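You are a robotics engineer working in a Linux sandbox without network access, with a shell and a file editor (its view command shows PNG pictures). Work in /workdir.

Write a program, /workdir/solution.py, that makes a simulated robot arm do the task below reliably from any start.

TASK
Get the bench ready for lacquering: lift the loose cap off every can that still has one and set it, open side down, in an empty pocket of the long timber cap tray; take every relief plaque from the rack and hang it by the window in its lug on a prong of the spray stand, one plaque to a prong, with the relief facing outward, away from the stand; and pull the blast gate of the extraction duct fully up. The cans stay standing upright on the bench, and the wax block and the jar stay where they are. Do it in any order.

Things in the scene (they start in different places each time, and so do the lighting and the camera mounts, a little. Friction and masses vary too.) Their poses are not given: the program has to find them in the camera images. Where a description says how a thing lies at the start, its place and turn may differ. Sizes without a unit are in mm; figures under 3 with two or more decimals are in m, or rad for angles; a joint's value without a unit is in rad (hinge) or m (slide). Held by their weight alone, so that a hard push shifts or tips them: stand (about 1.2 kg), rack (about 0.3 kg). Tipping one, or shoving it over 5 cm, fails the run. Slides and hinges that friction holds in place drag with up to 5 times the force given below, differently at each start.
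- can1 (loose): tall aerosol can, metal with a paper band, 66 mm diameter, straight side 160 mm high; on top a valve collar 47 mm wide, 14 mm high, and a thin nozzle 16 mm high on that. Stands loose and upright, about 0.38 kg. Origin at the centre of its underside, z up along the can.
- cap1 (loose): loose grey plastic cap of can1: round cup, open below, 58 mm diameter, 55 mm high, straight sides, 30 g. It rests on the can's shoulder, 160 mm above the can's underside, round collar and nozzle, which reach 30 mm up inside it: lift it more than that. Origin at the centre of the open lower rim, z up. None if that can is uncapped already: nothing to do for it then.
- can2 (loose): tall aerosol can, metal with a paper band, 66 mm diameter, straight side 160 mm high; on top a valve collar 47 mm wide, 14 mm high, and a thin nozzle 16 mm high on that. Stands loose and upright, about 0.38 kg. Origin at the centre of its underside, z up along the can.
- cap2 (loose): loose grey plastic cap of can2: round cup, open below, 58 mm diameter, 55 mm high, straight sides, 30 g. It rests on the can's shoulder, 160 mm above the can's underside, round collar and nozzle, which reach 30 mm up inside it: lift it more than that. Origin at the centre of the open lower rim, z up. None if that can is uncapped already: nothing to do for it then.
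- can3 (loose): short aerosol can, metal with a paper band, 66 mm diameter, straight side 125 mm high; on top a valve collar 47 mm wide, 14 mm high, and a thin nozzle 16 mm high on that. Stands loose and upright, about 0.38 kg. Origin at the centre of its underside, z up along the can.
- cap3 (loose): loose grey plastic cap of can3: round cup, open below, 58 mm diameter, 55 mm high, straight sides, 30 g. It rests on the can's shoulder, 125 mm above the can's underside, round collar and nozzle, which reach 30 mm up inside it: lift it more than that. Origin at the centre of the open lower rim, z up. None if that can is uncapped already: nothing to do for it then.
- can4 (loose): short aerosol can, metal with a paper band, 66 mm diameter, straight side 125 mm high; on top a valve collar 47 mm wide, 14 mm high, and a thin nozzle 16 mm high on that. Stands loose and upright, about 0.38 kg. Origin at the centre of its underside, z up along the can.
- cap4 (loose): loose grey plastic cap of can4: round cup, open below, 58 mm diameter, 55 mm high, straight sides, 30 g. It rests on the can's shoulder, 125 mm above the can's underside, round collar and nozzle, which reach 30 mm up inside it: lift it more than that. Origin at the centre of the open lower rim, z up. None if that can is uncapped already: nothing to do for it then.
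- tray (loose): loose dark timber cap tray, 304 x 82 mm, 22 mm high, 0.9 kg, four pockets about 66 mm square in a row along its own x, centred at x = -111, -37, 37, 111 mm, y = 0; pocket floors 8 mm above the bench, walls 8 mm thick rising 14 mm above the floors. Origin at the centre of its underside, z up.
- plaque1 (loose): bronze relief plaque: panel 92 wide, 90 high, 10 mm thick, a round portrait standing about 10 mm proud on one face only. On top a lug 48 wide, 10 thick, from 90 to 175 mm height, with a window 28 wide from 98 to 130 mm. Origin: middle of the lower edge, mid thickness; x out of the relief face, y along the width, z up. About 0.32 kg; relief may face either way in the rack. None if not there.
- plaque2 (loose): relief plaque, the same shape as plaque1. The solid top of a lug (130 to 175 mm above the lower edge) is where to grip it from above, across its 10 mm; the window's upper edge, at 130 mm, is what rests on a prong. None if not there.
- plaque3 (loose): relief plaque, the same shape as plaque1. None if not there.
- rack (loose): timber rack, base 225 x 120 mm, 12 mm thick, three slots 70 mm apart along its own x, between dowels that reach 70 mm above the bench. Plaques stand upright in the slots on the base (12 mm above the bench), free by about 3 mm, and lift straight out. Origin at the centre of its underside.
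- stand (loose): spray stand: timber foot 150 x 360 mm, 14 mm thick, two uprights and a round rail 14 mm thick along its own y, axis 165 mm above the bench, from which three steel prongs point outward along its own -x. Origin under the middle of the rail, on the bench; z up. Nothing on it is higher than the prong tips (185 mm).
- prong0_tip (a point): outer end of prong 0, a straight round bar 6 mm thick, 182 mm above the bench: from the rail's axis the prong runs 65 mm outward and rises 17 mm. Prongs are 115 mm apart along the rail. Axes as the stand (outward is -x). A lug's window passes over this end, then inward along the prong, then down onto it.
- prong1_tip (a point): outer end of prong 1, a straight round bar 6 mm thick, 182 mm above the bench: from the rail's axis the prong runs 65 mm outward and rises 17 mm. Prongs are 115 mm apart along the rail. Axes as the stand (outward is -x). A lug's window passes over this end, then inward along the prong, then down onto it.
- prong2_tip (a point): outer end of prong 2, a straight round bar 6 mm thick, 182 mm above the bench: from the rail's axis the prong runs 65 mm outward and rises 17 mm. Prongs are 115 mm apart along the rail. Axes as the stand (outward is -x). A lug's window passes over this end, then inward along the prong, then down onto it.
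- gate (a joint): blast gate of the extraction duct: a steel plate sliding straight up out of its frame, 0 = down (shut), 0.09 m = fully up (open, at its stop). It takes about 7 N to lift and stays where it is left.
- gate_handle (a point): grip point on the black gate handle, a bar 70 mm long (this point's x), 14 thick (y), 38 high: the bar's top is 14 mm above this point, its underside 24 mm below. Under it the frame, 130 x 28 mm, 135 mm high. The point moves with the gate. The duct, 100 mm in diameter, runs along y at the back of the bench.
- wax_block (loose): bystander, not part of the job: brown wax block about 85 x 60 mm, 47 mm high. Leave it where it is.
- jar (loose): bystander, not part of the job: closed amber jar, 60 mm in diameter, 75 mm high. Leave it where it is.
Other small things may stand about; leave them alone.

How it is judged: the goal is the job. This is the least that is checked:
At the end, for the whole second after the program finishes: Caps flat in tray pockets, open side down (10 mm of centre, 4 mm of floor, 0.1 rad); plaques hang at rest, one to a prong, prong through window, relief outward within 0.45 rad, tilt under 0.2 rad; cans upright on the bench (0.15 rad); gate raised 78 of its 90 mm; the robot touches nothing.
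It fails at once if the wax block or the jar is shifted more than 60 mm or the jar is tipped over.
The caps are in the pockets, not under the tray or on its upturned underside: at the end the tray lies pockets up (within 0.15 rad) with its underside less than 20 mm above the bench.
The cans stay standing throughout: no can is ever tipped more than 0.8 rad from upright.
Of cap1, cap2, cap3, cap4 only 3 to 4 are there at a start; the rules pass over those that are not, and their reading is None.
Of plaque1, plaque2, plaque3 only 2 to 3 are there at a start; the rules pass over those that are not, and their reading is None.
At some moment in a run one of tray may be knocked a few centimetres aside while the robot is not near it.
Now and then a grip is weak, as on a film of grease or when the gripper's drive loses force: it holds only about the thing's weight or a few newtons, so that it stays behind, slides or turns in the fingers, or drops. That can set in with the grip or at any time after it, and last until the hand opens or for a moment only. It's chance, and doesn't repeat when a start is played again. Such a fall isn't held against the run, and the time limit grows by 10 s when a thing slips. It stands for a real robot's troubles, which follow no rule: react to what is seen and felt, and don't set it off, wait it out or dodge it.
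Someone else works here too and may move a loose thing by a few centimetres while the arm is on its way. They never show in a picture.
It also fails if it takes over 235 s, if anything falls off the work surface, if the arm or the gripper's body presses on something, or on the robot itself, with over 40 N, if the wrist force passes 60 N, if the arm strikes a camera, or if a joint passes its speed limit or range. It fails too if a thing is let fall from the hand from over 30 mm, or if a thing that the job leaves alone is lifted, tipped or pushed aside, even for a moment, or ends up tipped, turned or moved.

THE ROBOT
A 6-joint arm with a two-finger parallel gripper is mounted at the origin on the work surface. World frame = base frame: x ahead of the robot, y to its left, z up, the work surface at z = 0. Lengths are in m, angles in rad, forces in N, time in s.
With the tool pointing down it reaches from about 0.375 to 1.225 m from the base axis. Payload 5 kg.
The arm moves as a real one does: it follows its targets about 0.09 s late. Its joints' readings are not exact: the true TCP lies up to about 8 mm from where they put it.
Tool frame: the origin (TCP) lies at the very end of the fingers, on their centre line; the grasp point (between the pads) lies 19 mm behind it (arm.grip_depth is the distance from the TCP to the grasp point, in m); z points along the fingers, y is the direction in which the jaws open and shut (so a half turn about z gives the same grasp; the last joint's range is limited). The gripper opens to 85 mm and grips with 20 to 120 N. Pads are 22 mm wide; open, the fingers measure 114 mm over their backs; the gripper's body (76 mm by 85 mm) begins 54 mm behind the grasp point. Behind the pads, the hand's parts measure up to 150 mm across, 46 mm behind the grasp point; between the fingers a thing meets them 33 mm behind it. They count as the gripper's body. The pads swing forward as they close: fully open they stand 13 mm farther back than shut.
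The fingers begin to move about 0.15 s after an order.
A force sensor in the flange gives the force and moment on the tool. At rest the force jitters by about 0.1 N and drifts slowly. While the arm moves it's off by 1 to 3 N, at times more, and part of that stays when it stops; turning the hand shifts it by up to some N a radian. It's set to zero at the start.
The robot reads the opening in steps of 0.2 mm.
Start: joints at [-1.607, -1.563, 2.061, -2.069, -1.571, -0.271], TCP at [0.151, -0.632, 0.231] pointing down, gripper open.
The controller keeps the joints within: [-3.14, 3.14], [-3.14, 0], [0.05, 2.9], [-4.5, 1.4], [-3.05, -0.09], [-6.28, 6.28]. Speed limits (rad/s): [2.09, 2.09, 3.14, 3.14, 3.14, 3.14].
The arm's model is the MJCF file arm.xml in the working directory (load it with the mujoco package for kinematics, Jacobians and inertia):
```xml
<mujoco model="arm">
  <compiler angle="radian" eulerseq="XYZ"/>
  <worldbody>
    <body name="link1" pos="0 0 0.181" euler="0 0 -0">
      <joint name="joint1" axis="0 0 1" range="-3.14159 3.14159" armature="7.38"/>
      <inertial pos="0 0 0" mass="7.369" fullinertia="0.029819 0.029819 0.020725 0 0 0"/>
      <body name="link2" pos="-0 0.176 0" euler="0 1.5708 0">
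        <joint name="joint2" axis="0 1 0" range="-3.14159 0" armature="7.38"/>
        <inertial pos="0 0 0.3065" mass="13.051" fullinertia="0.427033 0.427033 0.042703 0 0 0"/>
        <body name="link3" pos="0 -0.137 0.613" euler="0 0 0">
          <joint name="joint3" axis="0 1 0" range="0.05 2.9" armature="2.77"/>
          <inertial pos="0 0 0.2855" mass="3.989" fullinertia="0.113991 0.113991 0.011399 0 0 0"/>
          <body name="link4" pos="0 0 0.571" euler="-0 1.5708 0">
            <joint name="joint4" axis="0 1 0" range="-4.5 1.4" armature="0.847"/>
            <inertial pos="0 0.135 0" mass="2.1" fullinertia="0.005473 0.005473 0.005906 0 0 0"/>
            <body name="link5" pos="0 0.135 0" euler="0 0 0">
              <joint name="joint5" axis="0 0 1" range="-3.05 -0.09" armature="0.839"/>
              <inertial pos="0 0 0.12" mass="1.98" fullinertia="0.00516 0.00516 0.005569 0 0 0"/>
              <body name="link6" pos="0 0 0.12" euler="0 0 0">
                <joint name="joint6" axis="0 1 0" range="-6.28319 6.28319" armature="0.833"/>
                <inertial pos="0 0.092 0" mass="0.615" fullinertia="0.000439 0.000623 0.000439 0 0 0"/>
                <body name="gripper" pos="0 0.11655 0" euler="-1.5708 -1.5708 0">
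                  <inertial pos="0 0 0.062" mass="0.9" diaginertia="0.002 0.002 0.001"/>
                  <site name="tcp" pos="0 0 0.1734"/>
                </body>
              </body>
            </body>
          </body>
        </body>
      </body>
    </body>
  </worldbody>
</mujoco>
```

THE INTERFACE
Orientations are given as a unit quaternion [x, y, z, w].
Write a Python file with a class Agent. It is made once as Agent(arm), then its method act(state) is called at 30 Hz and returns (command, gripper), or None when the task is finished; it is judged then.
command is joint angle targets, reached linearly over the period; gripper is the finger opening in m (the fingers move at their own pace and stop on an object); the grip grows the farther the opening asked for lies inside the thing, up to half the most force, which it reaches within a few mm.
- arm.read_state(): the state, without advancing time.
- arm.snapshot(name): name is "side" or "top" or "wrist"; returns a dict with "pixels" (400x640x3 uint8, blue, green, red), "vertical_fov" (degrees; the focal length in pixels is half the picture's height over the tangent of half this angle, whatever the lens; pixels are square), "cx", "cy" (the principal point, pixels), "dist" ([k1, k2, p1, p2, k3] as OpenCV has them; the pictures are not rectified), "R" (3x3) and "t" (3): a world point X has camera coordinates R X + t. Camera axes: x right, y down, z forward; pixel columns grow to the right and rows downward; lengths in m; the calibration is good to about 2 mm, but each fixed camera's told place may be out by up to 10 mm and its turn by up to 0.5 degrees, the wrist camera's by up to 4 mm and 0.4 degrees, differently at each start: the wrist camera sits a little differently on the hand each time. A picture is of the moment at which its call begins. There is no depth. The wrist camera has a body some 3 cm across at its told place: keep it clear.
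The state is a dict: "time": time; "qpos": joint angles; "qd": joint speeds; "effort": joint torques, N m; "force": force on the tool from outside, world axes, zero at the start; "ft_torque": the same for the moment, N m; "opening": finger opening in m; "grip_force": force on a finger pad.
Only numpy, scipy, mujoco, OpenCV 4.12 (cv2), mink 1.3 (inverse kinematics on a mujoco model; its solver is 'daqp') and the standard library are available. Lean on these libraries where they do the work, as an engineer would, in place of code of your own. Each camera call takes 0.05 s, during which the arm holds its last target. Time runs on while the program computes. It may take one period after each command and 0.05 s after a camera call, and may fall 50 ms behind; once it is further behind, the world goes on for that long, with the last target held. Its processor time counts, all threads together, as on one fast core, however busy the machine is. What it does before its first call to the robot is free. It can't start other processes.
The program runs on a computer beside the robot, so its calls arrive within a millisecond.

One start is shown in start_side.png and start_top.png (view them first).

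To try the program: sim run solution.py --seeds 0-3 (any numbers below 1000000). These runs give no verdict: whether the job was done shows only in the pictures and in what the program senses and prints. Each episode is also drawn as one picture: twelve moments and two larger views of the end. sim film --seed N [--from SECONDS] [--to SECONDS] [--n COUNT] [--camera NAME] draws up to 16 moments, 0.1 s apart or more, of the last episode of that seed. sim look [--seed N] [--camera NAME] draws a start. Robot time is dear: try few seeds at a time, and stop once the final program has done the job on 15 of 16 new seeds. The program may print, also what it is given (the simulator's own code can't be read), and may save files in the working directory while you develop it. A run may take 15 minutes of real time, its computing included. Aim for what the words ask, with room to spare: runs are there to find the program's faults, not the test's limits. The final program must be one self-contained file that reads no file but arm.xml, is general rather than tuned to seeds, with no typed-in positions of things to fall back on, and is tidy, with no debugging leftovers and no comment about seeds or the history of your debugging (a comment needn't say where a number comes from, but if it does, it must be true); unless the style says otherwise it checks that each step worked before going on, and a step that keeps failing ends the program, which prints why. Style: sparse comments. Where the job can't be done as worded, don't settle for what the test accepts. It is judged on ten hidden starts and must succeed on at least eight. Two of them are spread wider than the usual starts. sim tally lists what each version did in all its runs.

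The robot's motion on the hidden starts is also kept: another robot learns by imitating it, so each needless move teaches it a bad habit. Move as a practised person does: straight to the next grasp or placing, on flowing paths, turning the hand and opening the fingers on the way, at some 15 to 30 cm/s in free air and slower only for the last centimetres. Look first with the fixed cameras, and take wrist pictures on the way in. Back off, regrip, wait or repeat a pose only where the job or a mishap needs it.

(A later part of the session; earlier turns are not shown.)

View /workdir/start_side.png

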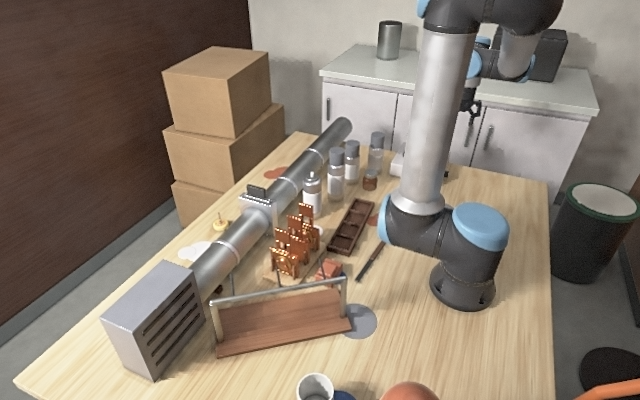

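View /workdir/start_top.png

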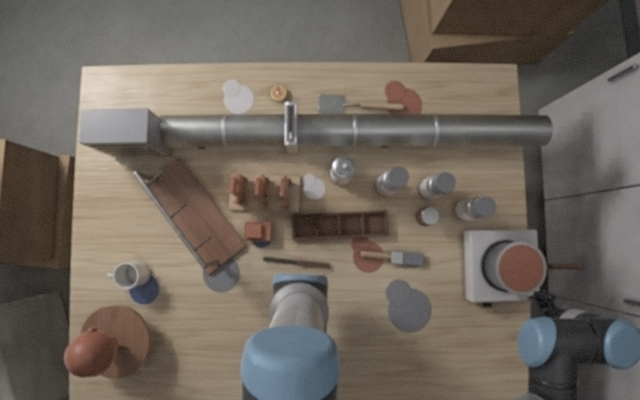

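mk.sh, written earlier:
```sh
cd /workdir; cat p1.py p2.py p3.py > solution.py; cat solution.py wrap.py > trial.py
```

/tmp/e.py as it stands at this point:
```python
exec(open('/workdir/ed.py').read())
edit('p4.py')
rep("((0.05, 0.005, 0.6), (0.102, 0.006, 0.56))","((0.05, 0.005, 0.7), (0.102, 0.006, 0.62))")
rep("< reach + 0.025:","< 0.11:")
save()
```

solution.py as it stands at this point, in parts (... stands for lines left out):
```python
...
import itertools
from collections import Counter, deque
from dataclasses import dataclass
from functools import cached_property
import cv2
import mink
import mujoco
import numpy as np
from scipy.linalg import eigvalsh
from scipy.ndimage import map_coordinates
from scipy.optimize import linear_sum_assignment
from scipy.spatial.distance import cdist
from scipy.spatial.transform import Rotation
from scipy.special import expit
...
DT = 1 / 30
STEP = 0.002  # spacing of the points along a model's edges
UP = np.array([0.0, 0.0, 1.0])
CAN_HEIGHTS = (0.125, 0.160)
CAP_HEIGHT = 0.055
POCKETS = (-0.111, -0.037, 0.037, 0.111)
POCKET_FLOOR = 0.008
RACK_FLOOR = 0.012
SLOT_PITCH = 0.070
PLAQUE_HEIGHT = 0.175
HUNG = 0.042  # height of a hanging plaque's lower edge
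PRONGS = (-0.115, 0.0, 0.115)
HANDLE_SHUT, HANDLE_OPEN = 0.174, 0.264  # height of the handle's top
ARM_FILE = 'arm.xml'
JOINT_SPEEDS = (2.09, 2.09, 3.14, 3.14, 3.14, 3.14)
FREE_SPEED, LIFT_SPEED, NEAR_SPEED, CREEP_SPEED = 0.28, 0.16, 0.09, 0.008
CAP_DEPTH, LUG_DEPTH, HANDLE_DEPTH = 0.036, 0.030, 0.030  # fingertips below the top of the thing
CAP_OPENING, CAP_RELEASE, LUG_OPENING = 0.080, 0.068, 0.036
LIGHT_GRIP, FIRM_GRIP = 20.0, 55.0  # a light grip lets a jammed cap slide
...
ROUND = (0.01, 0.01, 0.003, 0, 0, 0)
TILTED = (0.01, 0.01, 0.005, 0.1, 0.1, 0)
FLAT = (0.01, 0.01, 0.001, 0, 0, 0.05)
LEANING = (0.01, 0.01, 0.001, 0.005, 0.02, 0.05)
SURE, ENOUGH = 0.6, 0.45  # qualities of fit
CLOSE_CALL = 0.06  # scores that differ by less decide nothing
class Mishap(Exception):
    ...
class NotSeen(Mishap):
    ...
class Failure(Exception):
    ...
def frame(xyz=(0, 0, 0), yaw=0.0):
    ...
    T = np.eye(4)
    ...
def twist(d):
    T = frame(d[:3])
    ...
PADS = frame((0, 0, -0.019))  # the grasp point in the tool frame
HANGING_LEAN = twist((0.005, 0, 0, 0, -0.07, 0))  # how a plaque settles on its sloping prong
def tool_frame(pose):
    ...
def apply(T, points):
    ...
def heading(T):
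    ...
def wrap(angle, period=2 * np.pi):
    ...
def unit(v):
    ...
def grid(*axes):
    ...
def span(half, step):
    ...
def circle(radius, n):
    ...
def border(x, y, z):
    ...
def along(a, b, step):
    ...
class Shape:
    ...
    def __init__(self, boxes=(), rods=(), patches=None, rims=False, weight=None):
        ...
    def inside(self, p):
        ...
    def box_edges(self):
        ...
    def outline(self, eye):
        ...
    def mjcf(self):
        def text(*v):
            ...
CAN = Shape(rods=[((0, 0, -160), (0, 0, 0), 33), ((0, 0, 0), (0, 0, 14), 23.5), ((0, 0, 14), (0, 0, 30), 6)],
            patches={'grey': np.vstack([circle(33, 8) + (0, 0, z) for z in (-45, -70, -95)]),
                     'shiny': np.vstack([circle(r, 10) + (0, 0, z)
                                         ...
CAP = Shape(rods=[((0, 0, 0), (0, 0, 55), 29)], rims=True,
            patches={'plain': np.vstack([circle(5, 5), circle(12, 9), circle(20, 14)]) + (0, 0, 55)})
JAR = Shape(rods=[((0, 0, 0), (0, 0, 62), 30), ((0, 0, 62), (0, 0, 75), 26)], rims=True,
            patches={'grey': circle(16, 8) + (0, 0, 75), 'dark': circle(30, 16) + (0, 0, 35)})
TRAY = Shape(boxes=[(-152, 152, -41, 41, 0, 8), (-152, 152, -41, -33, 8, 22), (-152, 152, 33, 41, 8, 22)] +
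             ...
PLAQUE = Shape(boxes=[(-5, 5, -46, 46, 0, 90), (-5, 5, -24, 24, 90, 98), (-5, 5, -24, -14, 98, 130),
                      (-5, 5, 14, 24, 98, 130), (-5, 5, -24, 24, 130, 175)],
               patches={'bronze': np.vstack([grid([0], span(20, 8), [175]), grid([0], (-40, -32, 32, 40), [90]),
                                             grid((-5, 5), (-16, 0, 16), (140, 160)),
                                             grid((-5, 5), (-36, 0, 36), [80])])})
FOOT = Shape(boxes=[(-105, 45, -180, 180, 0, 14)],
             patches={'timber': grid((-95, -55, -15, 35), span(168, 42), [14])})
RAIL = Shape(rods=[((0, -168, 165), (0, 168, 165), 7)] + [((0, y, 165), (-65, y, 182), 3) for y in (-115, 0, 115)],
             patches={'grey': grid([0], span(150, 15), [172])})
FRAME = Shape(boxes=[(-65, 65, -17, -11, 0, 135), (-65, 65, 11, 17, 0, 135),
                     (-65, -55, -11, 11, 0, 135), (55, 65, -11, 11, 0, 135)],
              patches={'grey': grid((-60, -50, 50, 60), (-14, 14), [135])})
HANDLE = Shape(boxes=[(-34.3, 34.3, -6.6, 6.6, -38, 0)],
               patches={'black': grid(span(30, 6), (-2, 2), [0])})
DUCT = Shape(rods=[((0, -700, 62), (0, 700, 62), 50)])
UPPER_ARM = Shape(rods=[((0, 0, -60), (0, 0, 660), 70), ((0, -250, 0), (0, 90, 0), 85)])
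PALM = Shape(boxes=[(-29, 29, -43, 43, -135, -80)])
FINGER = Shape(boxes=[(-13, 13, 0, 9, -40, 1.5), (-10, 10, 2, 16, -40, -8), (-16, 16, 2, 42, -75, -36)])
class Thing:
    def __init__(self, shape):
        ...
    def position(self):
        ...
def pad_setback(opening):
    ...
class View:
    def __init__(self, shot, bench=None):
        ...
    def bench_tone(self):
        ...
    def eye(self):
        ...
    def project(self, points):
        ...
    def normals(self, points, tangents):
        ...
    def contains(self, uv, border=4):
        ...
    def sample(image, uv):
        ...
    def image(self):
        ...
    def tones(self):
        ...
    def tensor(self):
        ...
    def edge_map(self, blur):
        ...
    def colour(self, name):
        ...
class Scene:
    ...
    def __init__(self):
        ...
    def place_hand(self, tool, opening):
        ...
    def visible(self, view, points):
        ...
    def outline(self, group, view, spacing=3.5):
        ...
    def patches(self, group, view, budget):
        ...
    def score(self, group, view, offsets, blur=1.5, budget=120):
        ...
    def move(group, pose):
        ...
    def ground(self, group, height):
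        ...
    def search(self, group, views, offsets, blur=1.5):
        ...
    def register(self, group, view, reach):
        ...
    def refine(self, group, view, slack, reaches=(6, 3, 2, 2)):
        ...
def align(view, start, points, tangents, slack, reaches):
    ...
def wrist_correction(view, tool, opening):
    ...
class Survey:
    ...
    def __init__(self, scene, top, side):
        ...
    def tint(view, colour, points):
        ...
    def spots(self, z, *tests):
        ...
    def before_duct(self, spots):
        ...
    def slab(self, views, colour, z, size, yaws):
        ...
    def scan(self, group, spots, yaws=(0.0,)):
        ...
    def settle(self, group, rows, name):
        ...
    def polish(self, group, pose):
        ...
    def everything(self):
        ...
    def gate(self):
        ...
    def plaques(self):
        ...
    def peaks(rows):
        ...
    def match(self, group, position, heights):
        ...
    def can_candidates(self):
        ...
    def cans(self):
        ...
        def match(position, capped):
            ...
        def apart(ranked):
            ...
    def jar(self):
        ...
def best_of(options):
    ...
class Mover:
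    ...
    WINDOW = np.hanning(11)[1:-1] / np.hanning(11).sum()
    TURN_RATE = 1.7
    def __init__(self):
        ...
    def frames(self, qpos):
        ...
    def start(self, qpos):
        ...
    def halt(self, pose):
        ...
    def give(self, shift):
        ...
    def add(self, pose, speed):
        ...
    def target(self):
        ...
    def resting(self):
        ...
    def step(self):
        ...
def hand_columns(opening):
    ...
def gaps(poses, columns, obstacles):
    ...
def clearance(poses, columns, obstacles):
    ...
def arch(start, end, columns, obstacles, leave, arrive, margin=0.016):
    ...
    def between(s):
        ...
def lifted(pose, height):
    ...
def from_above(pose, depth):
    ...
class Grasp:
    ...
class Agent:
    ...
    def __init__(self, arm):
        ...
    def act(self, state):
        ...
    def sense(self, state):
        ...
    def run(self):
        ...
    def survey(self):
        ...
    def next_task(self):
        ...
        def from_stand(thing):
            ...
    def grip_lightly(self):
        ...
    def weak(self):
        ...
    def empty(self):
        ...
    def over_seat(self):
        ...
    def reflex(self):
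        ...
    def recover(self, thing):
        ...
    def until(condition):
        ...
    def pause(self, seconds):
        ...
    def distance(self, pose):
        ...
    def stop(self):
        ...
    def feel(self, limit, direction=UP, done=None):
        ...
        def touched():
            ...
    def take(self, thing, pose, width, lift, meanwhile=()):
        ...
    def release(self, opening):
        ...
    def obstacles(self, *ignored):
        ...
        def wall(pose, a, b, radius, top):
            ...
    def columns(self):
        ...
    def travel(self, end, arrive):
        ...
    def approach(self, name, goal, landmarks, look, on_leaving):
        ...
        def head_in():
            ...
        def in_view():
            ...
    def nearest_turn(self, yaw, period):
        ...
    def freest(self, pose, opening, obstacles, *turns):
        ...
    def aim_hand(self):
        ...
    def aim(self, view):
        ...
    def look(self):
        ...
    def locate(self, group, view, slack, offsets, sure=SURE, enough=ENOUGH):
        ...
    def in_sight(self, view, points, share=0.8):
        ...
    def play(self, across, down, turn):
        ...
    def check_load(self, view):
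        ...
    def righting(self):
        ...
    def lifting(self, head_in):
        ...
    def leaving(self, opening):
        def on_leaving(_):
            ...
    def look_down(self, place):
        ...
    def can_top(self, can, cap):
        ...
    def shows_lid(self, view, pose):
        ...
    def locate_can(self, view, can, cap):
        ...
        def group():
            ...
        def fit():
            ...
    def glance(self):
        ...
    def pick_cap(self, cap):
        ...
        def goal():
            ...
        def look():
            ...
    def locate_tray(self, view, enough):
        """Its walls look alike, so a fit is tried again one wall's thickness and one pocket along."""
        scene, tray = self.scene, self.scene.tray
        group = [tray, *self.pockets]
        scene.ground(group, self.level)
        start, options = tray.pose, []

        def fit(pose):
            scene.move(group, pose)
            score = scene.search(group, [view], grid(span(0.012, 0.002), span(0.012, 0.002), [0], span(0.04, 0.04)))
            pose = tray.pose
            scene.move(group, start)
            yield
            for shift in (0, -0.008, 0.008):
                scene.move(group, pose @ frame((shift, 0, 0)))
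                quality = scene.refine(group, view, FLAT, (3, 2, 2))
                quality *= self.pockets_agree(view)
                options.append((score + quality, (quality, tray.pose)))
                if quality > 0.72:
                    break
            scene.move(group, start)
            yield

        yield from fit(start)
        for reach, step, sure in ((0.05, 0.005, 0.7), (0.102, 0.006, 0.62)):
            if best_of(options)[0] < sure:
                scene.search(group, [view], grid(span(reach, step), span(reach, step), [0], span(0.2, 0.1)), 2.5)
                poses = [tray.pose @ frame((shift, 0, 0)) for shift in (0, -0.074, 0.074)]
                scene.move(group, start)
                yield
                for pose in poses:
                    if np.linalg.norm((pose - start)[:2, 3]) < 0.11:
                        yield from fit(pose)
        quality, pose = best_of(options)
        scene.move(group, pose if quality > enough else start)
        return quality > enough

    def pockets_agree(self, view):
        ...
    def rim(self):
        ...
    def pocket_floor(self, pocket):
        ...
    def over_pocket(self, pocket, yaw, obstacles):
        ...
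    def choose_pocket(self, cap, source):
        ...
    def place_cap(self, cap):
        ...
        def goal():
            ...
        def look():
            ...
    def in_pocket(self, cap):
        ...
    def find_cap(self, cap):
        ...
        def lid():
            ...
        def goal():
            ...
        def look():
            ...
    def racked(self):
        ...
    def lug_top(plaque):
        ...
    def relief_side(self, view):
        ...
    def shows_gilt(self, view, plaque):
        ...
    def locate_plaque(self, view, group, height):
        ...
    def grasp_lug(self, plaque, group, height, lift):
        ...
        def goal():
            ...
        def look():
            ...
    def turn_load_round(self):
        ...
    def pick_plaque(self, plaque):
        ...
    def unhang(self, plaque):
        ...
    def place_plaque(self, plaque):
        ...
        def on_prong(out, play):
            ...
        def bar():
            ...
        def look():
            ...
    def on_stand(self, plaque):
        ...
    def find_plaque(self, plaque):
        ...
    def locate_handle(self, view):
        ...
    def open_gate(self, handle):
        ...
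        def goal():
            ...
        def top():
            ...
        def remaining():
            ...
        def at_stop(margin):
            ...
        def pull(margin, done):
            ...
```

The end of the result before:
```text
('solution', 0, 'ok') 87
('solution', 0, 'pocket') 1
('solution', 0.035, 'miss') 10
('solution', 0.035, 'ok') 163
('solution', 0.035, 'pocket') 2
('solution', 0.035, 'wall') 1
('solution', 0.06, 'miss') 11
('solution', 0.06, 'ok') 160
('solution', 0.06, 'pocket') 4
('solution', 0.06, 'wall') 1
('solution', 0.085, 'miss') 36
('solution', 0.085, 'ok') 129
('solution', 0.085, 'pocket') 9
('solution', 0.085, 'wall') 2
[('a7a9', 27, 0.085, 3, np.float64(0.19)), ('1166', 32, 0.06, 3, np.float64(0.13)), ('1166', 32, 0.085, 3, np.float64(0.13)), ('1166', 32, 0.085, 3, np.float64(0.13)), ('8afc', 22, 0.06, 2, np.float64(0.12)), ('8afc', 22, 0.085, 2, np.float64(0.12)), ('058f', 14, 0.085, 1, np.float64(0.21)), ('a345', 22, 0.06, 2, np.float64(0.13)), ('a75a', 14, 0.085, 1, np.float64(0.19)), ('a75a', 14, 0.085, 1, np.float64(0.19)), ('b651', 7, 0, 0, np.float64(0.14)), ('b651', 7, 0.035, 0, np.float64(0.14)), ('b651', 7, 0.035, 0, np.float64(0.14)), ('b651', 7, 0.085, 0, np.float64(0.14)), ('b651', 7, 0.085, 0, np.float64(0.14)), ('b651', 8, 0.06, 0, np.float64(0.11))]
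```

```bash
cd /workdir && python show.py b651 f 5 12 | grep -v held; python show.py b651 i 6 10.5
```

View /workdir/v/a.png

```text
5 t=6.33 [ 451. -469.  147.] -1.34
6 t=6.61 [ 451. -468.  152.] -1.34
7 t=8.03 [ 348. -187.  139.] -1.34
     TRAY 11 [416.7 -84.9   3.5] 0.315 q0.73 d [ 0.2 -0.9  0.1] 
8 t=8.47 [ 316. -120.  106.] -1.34
     TRAY 11 [417.2 -84.4   2.8] 0.315 q0.84 d [ 0.5  0.4 -0.6] 
9 t=10.79 [ 312. -120.   81.] -1.34
     CAP 4 [ 311.3 -119.1    9.1] 0.000 q0.59 d [-0.4 -0.3 -2.4]
```

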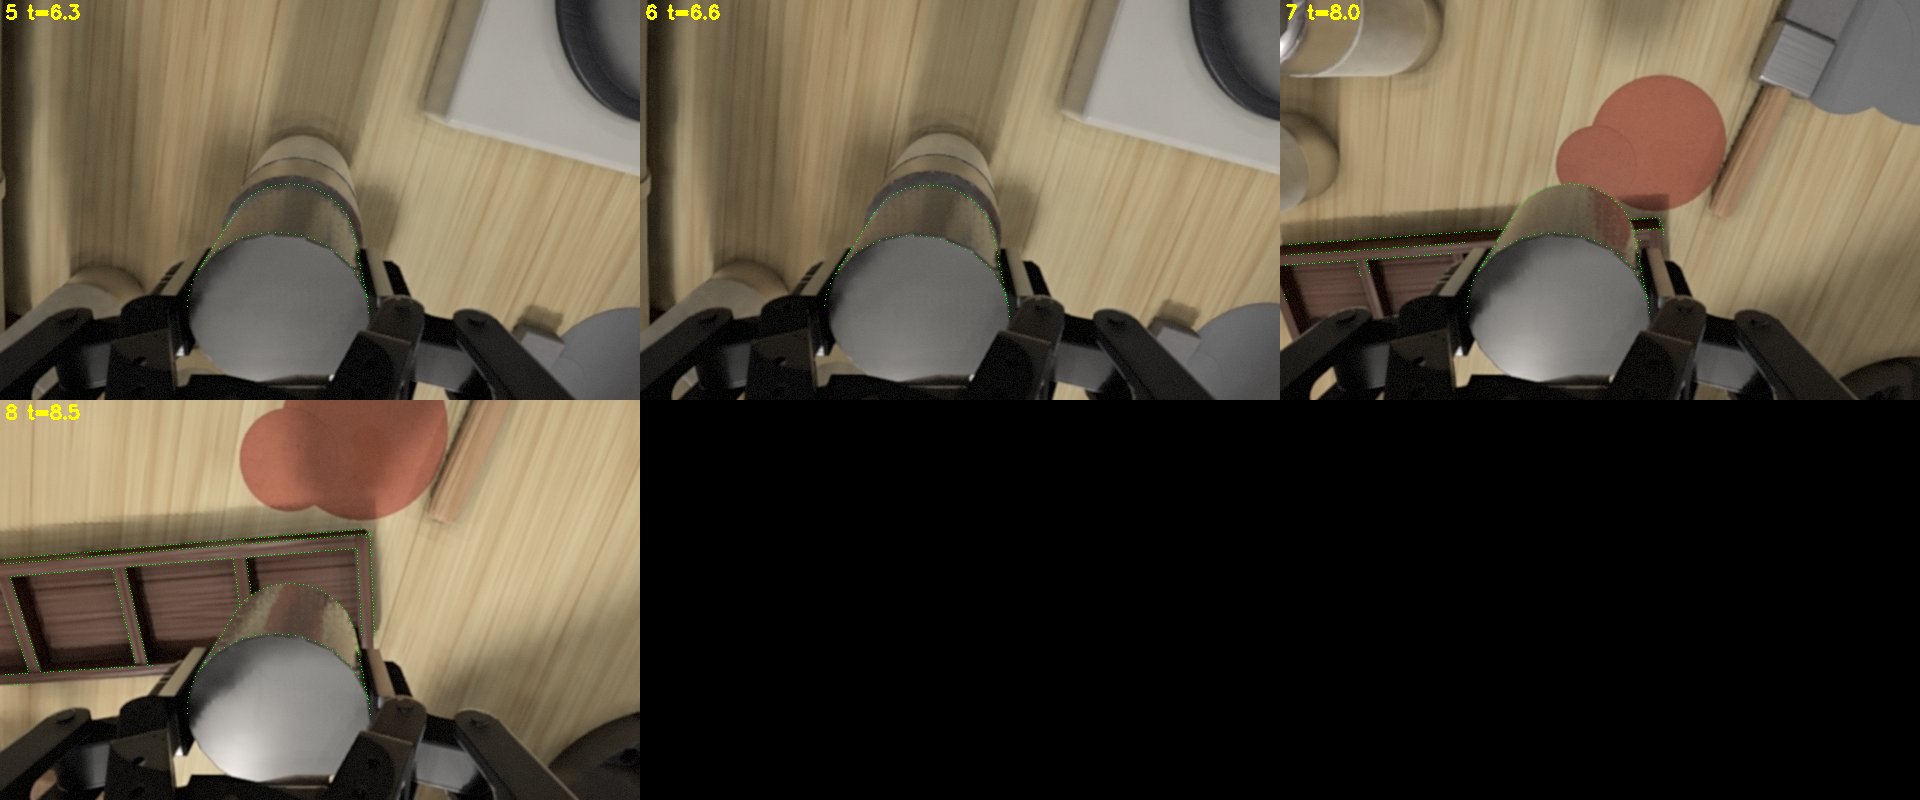

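```bash
cd /workdir && cat > /tmp/e.py <<'EOF'
exec(open('/workdir/ed.py').read())
edit('p4.py')
rep("options.append((score + quality, (quality, tray.pose)))","options.append((score + quality - 1.5 * np.linalg.norm(tray.position - start[:3, 3]), (quality, tray.pose)))")
save()
EOF
python /tmp/e.py; sh mk.sh; sed 's/(0.05, 0.005, 0.7)/(0.05, 0.005, 0.6)/; s/0.006, 0.62)/0.006, 0.6)/' solution.py > old.py; python t39.py
```

```text
('old', 0, 'ok') 88
('old', 0.035, 'miss') 10
('old', 0.035, 'ok') 163
('old', 0.035, 'pocket') 2
('old', 0.035, 'wall') 1
('old', 0.06, 'miss') 11
('old', 0.06, 'ok') 159
('old', 0.06, 'pocket') 5
('old', 0.06, 'wall') 1
('old', 0.085, 'miss') 35
('old', 0.085, 'ok') 126
('old', 0.085, 'pocket') 13
('old', 0.085, 'wall') 2
('solution', 0, 'ok') 87
('solution', 0, 'pocket') 1
('solution', 0.035, 'miss') 10
('solution', 0.035, 'ok') 163
('solution', 0.035, 'pocket') 2
('solution', 0.035, 'wall') 1
('solution', 0.06, 'miss') 11
('solution', 0.06, 'ok') 160
('solution', 0.06, 'pocket') 4
('solution', 0.06, 'wall') 1
('solution', 0.085, 'miss') 36
('solution', 0.085, 'ok') 128
('solution', 0.085, 'pocket') 10
('solution', 0.085, 'wall') 2
[('a7a9', 27, 0.085, 3, np.float64(0.19)), ('1166', 32, 0.06, 3, np.float64(0.13)), ('1166', 32, 0.085, 3, np.float64(0.13)), ('1166', 32, 0.085, 3, np.float64(0.13)), ('8afc', 22, 0.06, 2, np.float64(0.12)), ('8afc', 22, 0.085, 2, np.float64(0.12)), ('058f', 14, 0.085, 1, np.float64(0.21)), ('a345', 22, 0.06, 2, np.float64(0.13)), ('a75a', 14, 0.085, 1, np.float64(0.19)), ('a75a', 14, 0.085, 1, np.float64(0.19)), ('b651', 7, 0, 0, np.float64(0.14)), ('b651', 7, 0.035, 0, np.float64(0.14)), ('b651', 7, 0.035, 0, np.float64(0.14)), ('b651', 7, 0.085, 0, np.float64(0.14)), ('b651', 7, 0.085, 0, np.float64(0.14)), ('b651', 8, 0.06, 0, np.float64(0.11)), ('b651', 8, 0.085, 0, np.float64(0.11))]
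```

```bash
cd /workdir && cat > /tmp/e.py <<'EOF'
exec(open('/workdir/ed.py').read())
edit('p4.py')
rep("score + quality - 1.5 * np.linalg.norm(tray.position - start[:3, 3])","score + quality")
rep("""        for reach, step, sure in ((0.05, 0.005, 0.7), (0.102, 0.006, 0.62)):
            if best_of(options)[0] < sure:
""","""        for reach, step in ((0.05, 0.005), (0.102, 0.006)):
            if best_of(options)[0] < SURE:
""")
save()
EOF
python /tmp/e.py; sh mk.sh; awk 'length>120{print FNR}' solution.py; md5sum solution.py; sim run solution.py --seeds 50-57
```

```text
606dd2920f006a20899fed151af2a8a9  solution.py
seed 50: ran (60.68 s, 1.95 s of it while the program computed)
  peaks (forces smoothed over 0.04 s; joint_speed as a share of its limit): {'wrist_N': 23.1, 'joint_speed': 0.59}
  printed:
    Done
seed 51: ran (59.11 s, 2.77 s of it while the program computed)
  peaks (forces smoothed over 0.04 s; joint_speed as a share of its limit): {'wrist_N': 24.11, 'joint_speed': 0.57}; upsets: ['tray knocked at 32.0 s']
  printed:
    Done
seed 52: ran (48.37 s, 2.13 s of it while the program computed)
  peaks (forces smoothed over 0.04 s; joint_speed as a share of its limit): {'wrist_N': 22.92, 'joint_speed': 0.51}; upsets: ['tray knocked at 29.6 s']
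  printed:
    Done
seed 53: ran (48.63 s, 2.02 s of it while the program computed)
  peaks (forces smoothed over 0.04 s; joint_speed as a share of its limit): {'wrist_N': 24.55, 'joint_speed': 0.5}; upsets: ['tray knocked at 33.5 s']
  printed:
    Done
seed 54: ran (53.78 s, 2.26 s of it while the program computed)
  peaks (forces smoothed over 0.04 s; joint_speed as a share of its limit): {'wrist_N': 21.33, 'joint_speed': 0.69}; upsets: ['tray was moved 30 mm at 6.9 s', 'tray knocked at 13.2 s']
  printed:
    Done
seed 55: ran (45.8 s, 1.97 s of it while the program computed)
  peaks (forces smoothed over 0.04 s; joint_speed as a share of its limit): {'wrist_N': 24.19, 'joint_speed': 0.63}; upsets: ['tray was moved 21 mm at 6.2 s']
  printed:
    Done
seed 56: ran (51.03 s, 1.63 s of it while the program computed)
  peaks (forces smoothed over 0.04 s; joint_speed as a share of its limit): {'wrist_N': 21.37, 'joint_speed': 0.56}
  printed:
    Done
seed 57: ran (53.05 s, 1.65 s of it while the program computed)
  peaks (forces smoothed over 0.04 s; joint_speed as a share of its limit): {'wrist_N': 17.87, 'joint_speed': 0.58}; upsets: ['tray knocked at 33.9 s']
  printed:
    Done
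seed 50 drawn, picture: /workdir/pics/film_165_50.png
seed 51 drawn, picture: /workdir/pics/film_165_51.png
seed 52 drawn, picture: /workdir/pics/film_165_52.png
seed 53 drawn, picture: /workdir/pics/film_165_53.png
seed 54 drawn, picture: /workdir/pics/film_165_54.png
seed 55 drawn, picture: /workdir/pics/film_165_55.png
seed 56 drawn, picture: /workdir/pics/film_165_56.png
seed 57 drawn, picture: /workdir/pics/film_165_57.png
8 run
```

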